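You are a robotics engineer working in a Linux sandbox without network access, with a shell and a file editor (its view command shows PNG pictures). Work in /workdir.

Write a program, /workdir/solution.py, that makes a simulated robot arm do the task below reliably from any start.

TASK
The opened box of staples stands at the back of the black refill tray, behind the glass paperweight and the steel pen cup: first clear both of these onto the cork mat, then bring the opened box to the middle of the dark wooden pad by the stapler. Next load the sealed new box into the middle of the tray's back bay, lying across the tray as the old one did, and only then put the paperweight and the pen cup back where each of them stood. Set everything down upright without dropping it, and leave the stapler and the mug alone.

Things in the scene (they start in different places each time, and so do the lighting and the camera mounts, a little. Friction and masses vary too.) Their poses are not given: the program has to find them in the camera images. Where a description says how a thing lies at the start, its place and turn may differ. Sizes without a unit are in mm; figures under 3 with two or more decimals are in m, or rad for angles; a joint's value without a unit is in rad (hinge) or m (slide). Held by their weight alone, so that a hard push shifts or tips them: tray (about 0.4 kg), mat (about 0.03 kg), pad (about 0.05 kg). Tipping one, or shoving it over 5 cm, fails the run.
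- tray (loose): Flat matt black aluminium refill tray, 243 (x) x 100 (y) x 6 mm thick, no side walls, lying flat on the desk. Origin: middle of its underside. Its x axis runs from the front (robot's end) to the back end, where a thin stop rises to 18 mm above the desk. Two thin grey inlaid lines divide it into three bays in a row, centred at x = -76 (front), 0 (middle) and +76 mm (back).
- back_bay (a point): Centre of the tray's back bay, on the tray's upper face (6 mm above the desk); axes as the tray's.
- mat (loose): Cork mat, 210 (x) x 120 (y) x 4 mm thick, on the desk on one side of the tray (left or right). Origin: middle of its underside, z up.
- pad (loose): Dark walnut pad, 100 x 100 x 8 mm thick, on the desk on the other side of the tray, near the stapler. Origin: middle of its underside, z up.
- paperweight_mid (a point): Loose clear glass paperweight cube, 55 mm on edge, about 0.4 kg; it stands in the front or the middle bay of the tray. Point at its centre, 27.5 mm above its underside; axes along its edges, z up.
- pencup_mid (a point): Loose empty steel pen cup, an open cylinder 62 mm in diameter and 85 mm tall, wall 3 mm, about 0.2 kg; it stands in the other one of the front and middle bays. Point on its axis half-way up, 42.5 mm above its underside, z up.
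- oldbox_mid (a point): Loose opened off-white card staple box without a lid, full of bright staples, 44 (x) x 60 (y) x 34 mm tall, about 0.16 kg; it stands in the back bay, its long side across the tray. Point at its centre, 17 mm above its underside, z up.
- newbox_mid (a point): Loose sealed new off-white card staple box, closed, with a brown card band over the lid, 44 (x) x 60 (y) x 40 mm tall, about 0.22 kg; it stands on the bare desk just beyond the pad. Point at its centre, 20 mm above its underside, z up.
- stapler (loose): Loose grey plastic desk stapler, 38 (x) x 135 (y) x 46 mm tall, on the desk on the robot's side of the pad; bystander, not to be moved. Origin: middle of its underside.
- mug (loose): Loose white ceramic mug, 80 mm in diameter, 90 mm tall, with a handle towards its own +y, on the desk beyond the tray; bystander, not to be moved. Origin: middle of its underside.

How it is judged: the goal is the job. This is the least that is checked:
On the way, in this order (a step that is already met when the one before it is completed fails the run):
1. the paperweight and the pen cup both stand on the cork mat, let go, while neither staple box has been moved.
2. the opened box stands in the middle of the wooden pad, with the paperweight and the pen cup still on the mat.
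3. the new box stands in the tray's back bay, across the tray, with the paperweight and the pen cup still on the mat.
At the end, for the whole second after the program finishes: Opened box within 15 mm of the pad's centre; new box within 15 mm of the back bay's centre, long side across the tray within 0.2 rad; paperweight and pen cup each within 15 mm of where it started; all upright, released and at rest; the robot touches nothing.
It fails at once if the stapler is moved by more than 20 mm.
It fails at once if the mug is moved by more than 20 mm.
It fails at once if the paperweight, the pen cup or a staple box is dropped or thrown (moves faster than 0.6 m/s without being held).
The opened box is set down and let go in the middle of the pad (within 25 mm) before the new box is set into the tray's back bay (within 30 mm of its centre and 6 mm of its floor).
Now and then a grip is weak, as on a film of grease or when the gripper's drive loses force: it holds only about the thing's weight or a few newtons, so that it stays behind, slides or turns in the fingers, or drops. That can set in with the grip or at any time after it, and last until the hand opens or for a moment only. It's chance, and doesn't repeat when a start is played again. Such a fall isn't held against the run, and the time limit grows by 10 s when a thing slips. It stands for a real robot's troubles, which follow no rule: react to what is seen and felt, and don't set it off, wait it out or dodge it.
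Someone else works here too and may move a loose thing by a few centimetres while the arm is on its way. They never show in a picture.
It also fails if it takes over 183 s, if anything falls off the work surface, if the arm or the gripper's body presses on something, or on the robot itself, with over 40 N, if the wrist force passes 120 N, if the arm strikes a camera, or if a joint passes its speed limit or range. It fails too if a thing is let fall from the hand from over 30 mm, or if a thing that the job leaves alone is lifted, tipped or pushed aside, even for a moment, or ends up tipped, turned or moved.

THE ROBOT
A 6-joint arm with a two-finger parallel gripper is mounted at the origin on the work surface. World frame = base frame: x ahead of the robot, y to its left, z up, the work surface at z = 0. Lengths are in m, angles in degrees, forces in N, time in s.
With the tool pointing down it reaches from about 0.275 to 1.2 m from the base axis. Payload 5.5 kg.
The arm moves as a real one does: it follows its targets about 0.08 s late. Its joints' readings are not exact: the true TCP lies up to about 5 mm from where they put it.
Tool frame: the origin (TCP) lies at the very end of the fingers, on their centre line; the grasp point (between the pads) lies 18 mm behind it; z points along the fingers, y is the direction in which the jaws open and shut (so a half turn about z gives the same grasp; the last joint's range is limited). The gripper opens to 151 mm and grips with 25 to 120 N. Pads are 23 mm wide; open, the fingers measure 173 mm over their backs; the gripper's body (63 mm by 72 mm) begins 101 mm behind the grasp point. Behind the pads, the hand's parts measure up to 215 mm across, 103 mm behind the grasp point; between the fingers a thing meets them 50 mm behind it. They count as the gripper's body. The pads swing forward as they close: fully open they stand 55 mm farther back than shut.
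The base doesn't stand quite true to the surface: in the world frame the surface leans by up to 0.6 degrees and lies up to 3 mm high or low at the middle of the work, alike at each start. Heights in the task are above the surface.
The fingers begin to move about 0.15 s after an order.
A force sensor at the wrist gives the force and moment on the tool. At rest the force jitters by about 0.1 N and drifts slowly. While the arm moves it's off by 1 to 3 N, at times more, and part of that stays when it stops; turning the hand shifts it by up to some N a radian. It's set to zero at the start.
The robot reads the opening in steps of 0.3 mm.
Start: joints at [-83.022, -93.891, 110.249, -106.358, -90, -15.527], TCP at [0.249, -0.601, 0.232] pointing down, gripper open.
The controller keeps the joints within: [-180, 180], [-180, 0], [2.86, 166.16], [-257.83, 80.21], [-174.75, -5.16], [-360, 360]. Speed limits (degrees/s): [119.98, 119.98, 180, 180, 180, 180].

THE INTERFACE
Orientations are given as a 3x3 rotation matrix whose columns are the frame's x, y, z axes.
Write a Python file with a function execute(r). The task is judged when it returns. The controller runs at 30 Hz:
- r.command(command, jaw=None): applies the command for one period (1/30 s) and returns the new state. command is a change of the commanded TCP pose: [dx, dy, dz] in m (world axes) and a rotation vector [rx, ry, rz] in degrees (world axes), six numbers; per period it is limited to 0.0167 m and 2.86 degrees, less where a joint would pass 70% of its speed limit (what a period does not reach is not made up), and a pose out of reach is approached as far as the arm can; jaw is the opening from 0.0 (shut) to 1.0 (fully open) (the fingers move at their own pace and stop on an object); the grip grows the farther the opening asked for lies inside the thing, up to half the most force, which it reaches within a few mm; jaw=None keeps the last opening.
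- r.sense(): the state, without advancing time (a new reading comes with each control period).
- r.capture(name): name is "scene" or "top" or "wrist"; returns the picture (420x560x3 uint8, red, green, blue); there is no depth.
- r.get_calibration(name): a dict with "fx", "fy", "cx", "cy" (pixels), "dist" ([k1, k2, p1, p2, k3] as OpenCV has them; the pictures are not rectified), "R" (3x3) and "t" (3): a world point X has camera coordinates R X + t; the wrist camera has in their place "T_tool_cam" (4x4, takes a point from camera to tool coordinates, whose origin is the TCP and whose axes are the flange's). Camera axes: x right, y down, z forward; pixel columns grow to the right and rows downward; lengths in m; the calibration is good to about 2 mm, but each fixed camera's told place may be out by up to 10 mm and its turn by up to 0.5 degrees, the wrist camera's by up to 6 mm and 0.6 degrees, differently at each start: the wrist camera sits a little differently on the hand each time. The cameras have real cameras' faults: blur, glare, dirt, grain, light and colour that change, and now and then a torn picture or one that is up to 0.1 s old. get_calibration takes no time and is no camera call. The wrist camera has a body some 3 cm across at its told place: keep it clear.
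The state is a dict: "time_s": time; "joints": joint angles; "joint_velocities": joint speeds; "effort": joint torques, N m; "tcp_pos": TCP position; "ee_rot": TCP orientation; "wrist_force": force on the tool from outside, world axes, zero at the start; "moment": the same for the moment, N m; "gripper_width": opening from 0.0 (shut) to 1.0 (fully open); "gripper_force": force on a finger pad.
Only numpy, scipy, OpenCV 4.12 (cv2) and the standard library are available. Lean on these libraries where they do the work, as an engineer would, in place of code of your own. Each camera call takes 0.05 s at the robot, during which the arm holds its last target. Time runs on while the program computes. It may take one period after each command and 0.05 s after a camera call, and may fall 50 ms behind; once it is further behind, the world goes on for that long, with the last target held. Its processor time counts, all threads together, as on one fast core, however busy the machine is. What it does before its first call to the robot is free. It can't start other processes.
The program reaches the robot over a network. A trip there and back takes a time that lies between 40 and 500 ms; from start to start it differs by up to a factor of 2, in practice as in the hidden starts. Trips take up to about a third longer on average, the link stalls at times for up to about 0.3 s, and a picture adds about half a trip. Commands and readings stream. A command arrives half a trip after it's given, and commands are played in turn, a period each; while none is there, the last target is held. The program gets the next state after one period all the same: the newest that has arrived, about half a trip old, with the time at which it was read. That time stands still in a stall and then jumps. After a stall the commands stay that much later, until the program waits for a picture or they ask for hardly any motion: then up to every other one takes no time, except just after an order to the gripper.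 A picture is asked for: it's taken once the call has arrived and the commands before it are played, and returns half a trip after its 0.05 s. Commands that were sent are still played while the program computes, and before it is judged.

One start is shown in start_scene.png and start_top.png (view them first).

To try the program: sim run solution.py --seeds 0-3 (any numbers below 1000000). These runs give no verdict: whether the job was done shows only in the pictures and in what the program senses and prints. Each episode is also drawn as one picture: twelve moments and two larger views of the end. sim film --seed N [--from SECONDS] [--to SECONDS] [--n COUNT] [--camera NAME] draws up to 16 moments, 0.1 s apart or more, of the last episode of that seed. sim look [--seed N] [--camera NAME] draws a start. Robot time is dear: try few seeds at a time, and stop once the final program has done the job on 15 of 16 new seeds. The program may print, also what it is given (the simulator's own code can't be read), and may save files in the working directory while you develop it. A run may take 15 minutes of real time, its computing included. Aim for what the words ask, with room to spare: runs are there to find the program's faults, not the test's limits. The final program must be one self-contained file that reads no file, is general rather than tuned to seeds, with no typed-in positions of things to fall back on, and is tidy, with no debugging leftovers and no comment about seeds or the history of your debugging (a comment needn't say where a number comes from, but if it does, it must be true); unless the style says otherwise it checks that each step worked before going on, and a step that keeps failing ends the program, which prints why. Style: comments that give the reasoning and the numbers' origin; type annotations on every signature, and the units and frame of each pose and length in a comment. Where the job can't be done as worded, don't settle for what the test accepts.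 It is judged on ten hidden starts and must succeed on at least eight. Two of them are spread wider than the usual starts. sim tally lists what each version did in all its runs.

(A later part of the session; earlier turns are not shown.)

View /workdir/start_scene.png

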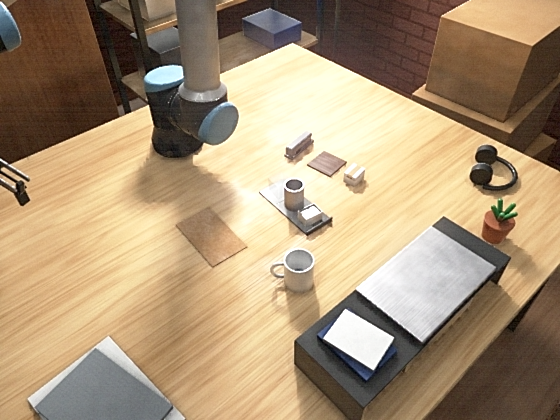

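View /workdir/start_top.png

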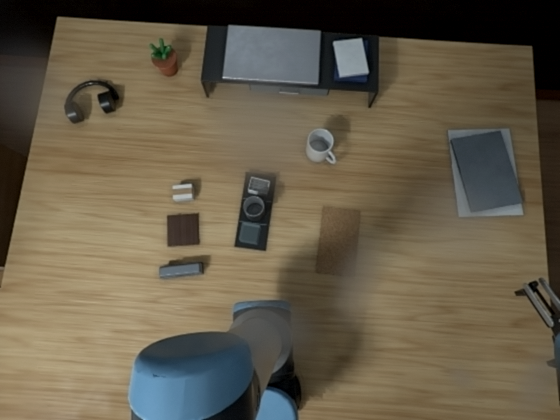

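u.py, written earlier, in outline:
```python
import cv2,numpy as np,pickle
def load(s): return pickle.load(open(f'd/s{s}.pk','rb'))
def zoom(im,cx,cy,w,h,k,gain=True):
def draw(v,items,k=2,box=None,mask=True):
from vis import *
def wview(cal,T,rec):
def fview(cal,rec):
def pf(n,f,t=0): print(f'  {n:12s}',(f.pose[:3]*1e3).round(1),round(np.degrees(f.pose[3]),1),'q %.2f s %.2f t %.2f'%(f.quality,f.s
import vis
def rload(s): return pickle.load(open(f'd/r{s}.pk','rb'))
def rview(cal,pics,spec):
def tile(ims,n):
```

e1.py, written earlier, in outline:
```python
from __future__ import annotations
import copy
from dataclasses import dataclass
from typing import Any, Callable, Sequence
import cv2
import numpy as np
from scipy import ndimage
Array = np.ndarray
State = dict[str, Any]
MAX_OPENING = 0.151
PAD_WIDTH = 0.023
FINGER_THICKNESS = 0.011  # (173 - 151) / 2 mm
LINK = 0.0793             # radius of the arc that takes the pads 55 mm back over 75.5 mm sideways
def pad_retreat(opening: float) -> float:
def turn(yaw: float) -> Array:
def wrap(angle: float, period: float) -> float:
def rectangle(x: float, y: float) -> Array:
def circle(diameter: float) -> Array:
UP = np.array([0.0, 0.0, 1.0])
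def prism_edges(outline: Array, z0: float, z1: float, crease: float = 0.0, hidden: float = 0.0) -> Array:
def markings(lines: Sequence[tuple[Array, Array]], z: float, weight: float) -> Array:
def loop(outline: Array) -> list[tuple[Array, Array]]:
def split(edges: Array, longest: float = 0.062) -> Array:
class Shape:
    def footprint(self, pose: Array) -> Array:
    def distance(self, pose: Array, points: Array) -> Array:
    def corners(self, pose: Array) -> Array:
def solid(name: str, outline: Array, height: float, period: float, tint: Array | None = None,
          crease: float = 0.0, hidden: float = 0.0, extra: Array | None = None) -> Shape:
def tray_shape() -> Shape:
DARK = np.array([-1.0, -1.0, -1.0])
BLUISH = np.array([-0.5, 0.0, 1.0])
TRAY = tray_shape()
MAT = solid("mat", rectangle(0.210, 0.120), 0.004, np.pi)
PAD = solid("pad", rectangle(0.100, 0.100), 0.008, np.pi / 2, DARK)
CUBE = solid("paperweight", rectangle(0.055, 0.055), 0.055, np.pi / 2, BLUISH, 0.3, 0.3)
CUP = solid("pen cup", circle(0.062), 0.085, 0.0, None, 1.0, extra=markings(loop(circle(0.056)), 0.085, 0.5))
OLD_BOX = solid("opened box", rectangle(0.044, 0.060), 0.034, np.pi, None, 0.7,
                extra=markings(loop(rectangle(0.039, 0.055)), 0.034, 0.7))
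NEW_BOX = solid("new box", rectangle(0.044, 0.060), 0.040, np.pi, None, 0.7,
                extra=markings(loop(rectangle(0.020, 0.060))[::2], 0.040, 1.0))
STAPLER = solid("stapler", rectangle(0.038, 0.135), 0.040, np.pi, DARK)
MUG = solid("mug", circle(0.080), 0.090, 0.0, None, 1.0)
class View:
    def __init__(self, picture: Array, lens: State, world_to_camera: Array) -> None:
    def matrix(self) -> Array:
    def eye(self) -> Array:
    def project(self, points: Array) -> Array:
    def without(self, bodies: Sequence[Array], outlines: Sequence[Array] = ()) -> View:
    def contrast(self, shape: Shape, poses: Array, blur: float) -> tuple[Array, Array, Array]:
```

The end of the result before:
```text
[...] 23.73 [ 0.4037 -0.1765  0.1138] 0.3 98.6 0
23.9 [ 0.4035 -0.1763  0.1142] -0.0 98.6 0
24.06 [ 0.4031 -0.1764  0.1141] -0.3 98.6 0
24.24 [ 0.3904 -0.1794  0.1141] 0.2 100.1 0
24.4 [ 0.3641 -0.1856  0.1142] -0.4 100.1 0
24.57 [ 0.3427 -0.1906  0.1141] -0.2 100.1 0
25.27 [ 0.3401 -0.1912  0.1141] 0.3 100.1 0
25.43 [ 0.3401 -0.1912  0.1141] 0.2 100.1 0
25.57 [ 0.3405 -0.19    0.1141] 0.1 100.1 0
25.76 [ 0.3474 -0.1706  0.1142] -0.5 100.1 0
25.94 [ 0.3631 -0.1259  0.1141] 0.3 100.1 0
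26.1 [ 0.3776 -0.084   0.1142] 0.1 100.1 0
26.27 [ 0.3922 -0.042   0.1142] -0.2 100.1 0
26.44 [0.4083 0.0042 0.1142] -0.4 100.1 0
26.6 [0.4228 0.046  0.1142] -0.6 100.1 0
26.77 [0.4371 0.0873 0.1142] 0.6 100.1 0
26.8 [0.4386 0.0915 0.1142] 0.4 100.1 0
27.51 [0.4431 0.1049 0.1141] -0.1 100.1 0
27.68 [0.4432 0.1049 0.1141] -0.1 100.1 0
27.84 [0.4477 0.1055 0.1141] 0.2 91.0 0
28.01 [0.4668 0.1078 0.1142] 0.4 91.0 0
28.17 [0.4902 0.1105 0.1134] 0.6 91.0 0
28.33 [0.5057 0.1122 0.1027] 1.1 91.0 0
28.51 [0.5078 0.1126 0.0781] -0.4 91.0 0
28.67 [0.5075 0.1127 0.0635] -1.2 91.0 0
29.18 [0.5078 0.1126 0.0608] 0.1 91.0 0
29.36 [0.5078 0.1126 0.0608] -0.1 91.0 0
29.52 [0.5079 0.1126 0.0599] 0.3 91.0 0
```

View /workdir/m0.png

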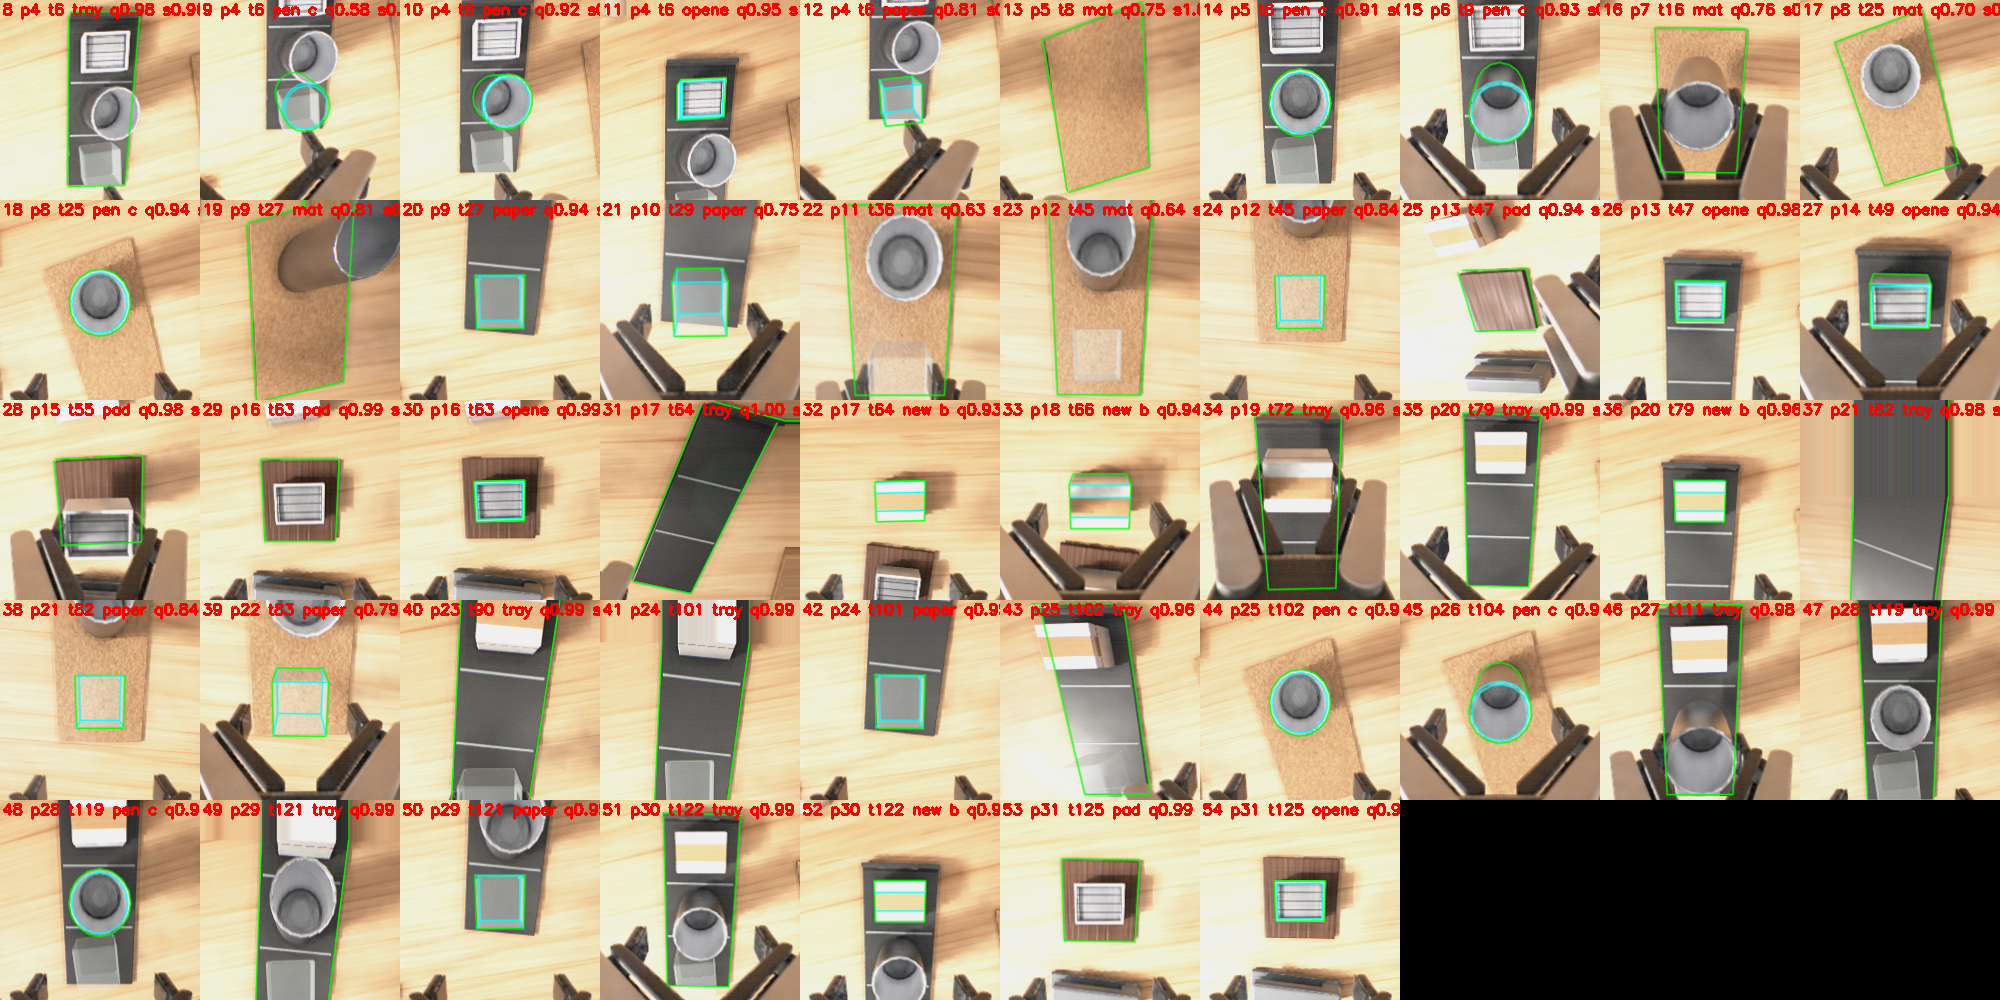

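```bash
cd /workdir; for s in $(seq 10 33); do p=$(sim look --seed $s --camera top | awk '{print $2}'); cp $p d/top$s.png; done; cat > t3.py <<'E'
from u import *
import e1
cv2.setNumThreads(1)
log=[];ol=e1.locate
def loc(sh,*a,**k):
    f=ol(sh,*a,**k);log.append((sh,f));return f
e1.locate=loc
ims=[]
for s in range(6):
    cal,lg,tr=load(s);log.clear();v=fview(cal,lg[2]);L=e1.read_layout(v)
    print(s,L is not None,[(sh.name[:3],round(f.quality,2)) for sh,f in log])
    ims.append(draw(v,[(sh,f.pose) for sh,f in log],2,(270,215,280,220)))
cv2.imwrite('m0.png',tile(ims,3));ims=[]
cal=load(0)[0]
for s in range(10,34):
    log.clear();v=fview(cal,('top',cv2.imread(f'd/top{s}.png')[:,:,::-1].copy()));L=e1.read_layout(v)
    print(s,L is not None,[(sh.name[:3],round(f.quality,2)) for sh,f in log])
    ims.append(draw(v,[(sh,f.pose) for sh,f in log],1,(280,200,330,260)))
cv2.imwrite('m1.png',tile(ims,6))
cal,pics,tr,fits=rload(2)
for c,j,s in tr:
  if 51.9<s['time_s']<53.7: print(round(s['time_s'],2),s['tcp_pos'][2].round(4),round(s['wrist_force'][2],1),round(s['gripper_width']*151,1),round(s['gripper_force'],1))
E
OMP_NUM_THREADS=1 python3 t3.py
```

View /workdir/m0.png

View /workdir/m1.png

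```text
0 False [('tra', 0.93), ('pad', 0.96), ('pad', 0.46), ('mat', 0.61), ('new', 0.61), ('sta', 0.9), ('mug', 0.75)]
1 True [('tra', 0.91), ('pad', 0.98), ('pad', 0.4), ('mat', 0.67), ('new', 0.8), ('sta', 0.91), ('mug', 0.89)]
2 True [('tra', 0.96), ('pad', 0.98), ('pad', 0.44), ('mat', 0.73), ('new', 0.7), ('sta', 0.92), ('mug', 0.78)]
3 True [('tra', 0.93), ('pad', 0.97), ('pad', 0.52), ('mat', 0.83), ('new', 0.78), ('sta', 0.9), ('mug', 0.78)]
4 True [('tra', 0.91), ('pad', 0.97), ('pad', 0.45), ('mat', 0.73), ('new', 0.82), ('sta', 0.92), ('mug', 0.81)]
5 False [('tra', 0.88), ('pad', 0.38), ('pad', 0.97), ('mat', 0.49), ('new', 0.7), ('sta', 0.85), ('mug', 0.73)]
10 True [('tra', 0.99), ('pad', 0.98), ('pad', 0.41), ('mat', 0.51), ('new', 0.92), ('sta', 0.96), ('mug', 0.91)]
11 True [('tra', 0.98), ('pad', 0.43), ('pad', 0.97), ('mat', 0.76), ('new', 0.92), ('sta', 0.95), ('mug', 0.89)]
12 True [('tra', 0.99), ('pad', 0.96), ('pad', 0.74), ('mat', 0.74), ('new', 0.93), ('sta', 0.93), ('mug', 0.9)]
13 True [('tra', 0.99), ('pad', 0.97), ('pad', 0.44), ('mat', 0.56), ('new', 0.88), ('sta', 0.94), ('mug', 0.88)]
14 True [('tra', 0.99), ('pad', 0.56), ('pad', 0.96), ('mat', 0.51), ('new', 0.94), ('sta', 0.94), ('mug', 0.89)]
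15 True [('tra', 0.99), ('pad', 0.43), ('pad', 0.98), ('mat', 0.73), ('new', 0.93), ('sta', 0.95), ('mug', 0.9)]
16 True [('tra', 0.99), ('pad', 0.97), ('pad', 0.56), ('mat', 0.63), ('new', 0.92), ('sta', 0.93), ('mug', 0.91)]
17 True [('tra', 0.99), ('pad', 0.43), ('pad', 0.96), ('mat', 0.62), ('new', 0.91), ('sta', 0.84), ('mug', 0.93)]
18 True [('tra', 0.99), ('pad', 0.41), ('pad', 0.96), ('mat', 0.7), ('new', 0.91), ('sta', 0.93), ('mug', 0.9)]
19 True [('tra', 0.99), ('pad', 0.43), ('pad', 0.98), ('mat', 0.67), ('new', 0.91), ('sta', 0.96), ('mug', 0.93)]
20 True [('tra', 0.98), ('pad', 0.44), ('pad', 0.96), ('mat', 0.71), ('new', 0.93), ('sta', 0.94), ('mug', 0.92)]
21 True [('tra', 0.99), ('pad', 0.44), ('pad', 0.98), ('mat', 0.61), ('new', 0.94), ('sta', 0.96), ('mug', 0.89)]
22 True [('tra', 0.99), ('pad', 0.46), ('pad', 0.97), ('mat', 0.78), ('new', 0.9), ('sta', 0.92), ('mug', 0.89)]
23 False [('tra', 0.99), ('pad', 0.96), ('pad', 0.5), ('mat', 0.44), ('new', 0.9), ('sta', 0.92), ('mug', 0.92)]
24 True [('tra', 0.99), ('pad', 0.98), ('pad', 0.38), ('mat', 0.67), ('new', 0.92), ('sta', 0.95), ('mug', 0.9)]
25 True [('tra', 0.99), ('pad', 0.98), ('pad', 0.51), ('mat', 0.84), ('new', 0.82), ('sta', 0.93), ('mug', 0.87)]
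26 True [('tra', 0.99), ('pad', 0.43), ('pad', 0.98), ('mat', 0.59), ('new', 0.94), ('sta', 0.96), ('mug', 0.92)]
27 False [('tra', 0.99), ('pad', 0.97), ('pad', 0.4), ('mat', 0.47), ('new', 0.93), ('sta', 0.94), ('mug', 0.93)]
28 True [('tra', 0.99), ('pad', 0.96), ('pad', 0.38), ('mat', 0.6), ('new', 0.93), ('sta', 0.94), ('mug', 0.93)]
29 False [('tra', 0.99), ('pad', 0.98), ('pad', 0.41), ('mat', 0.48), ('new', 0.93), ('sta', 0.96), ('mug', 0.92)]
30 True [('tra', 0.99), ('pad', 0.44), ('pad', 0.96), ('mat', 0.61), ('new', 0.91), ('sta', 0.95), ('mug', 0.9)]
31 True [('tra', 0.99), ('pad', 0.97), ('pad', 0.4), ('mat', 0.55), ('new', 0.92), ('sta', 0.95), ('mug', 0.93)]
32 True [('tra', 0.99), ('pad', 0.44), ('pad', 0.96), ('mat', 0.57), ('new', 0.93), ('sta', 0.88), ('mug', 0.92)]
33 True [('tra', 0.99), ('pad', 0.97), ('pad', 0.41), ('mat', 0.55), ('new', 0.92), ('sta', 0.96), ('mug', 0.94)]
51.92 0.0171 0.3 96.0 0.0
51.95 0.0156 0.2 96.0 0.0
51.98 0.0142 0.3 96.0 0.0
52.02 0.0127 -0.3 96.0 0.0
52.05 0.0119 -0.3 96.0 0.0
52.08 0.0111 0.0 96.0 0.0
52.12 0.0105 -0.0 96.0 0.0
52.15 0.0101 -0.2 96.0 0.0
52.18 0.0099 -0.1 96.0 0.0
52.21 0.0098 -0.1 96.0 0.0
52.25 0.0098 0.1 96.0 0.0
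52.28 0.0098 -0.0 96.0 0.0
52.32 0.0098 -0.0 96.0 0.0
52.36 0.0098 0.2 96.0 0.0
52.39 0.0098 0.0 96.0 0.0
52.42 0.0098 0.2 96.0 0.0
52.45 0.0098 -0.2 94.4 0.0
52.48 0.0098 -0.2 89.7 0.0
52.52 0.0098 -0.2 84.3 0.0
52.54 0.0098 -0.2 80.4 0.0
52.58 0.0098 -0.4 75.0 0.0
52.62 0.0098 -0.1 68.2 0.0
52.64 0.0098 0.1 64.3 0.0
52.67 0.0098 3.2 60.4 2.2
52.72 0.0103 5.0 58.1 63.3
52.76 0.0103 7.7 58.1 63.6
52.78 0.0103 7.8 58.1 63.6
52.82 0.0103 7.9 58.1 63.6
52.86 0.0103 5.7 58.1 63.5
52.88 0.0103 6.2 58.1 63.5
52.91 0.0102 0.1 59.1 33.7
52.95 0.0101 -0.2 59.9 8.4
52.98 0.0101 -0.4 59.9 4.9
53.01 0.0102 -0.6 59.9 4.3
53.06 0.0107 -1.2 59.9 4.0
53.08 0.0113 -1.2 59.9 3.9
53.12 0.0123 -0.8 59.9 3.8
53.15 0.0136 -1.1 59.9 3.7
53.18 0.0154 -0.7 59.9 3.5
53.21 0.0169 -0.8 59.9 3.4
53.25 0.0197 -0.7 59.9 3.2
53.28 0.0222 -0.6 59.9 3.0
53.32 0.0248 -0.4 59.9 2.6
53.35 0.0275 -0.1 59.9 2.2
53.38 0.0302 -0.3 59.9 3.1
53.42 0.0335 -0.2 59.6 3.6
53.44 0.0349 -0.2 57.1 0.8
53.49 0.0389 -0.4 51.4 0.0
53.52 0.0409 -0.5 51.1 0.0
53.55 0.0435 -0.3 51.1 0.0
53.58 0.046 0.1 51.1 0.0
53.62 0.0482 0.5 51.1 0.0
53.65 0.0499 1.2 51.1 0.0
53.68 0.0508 0.9 51.1 0.0
```

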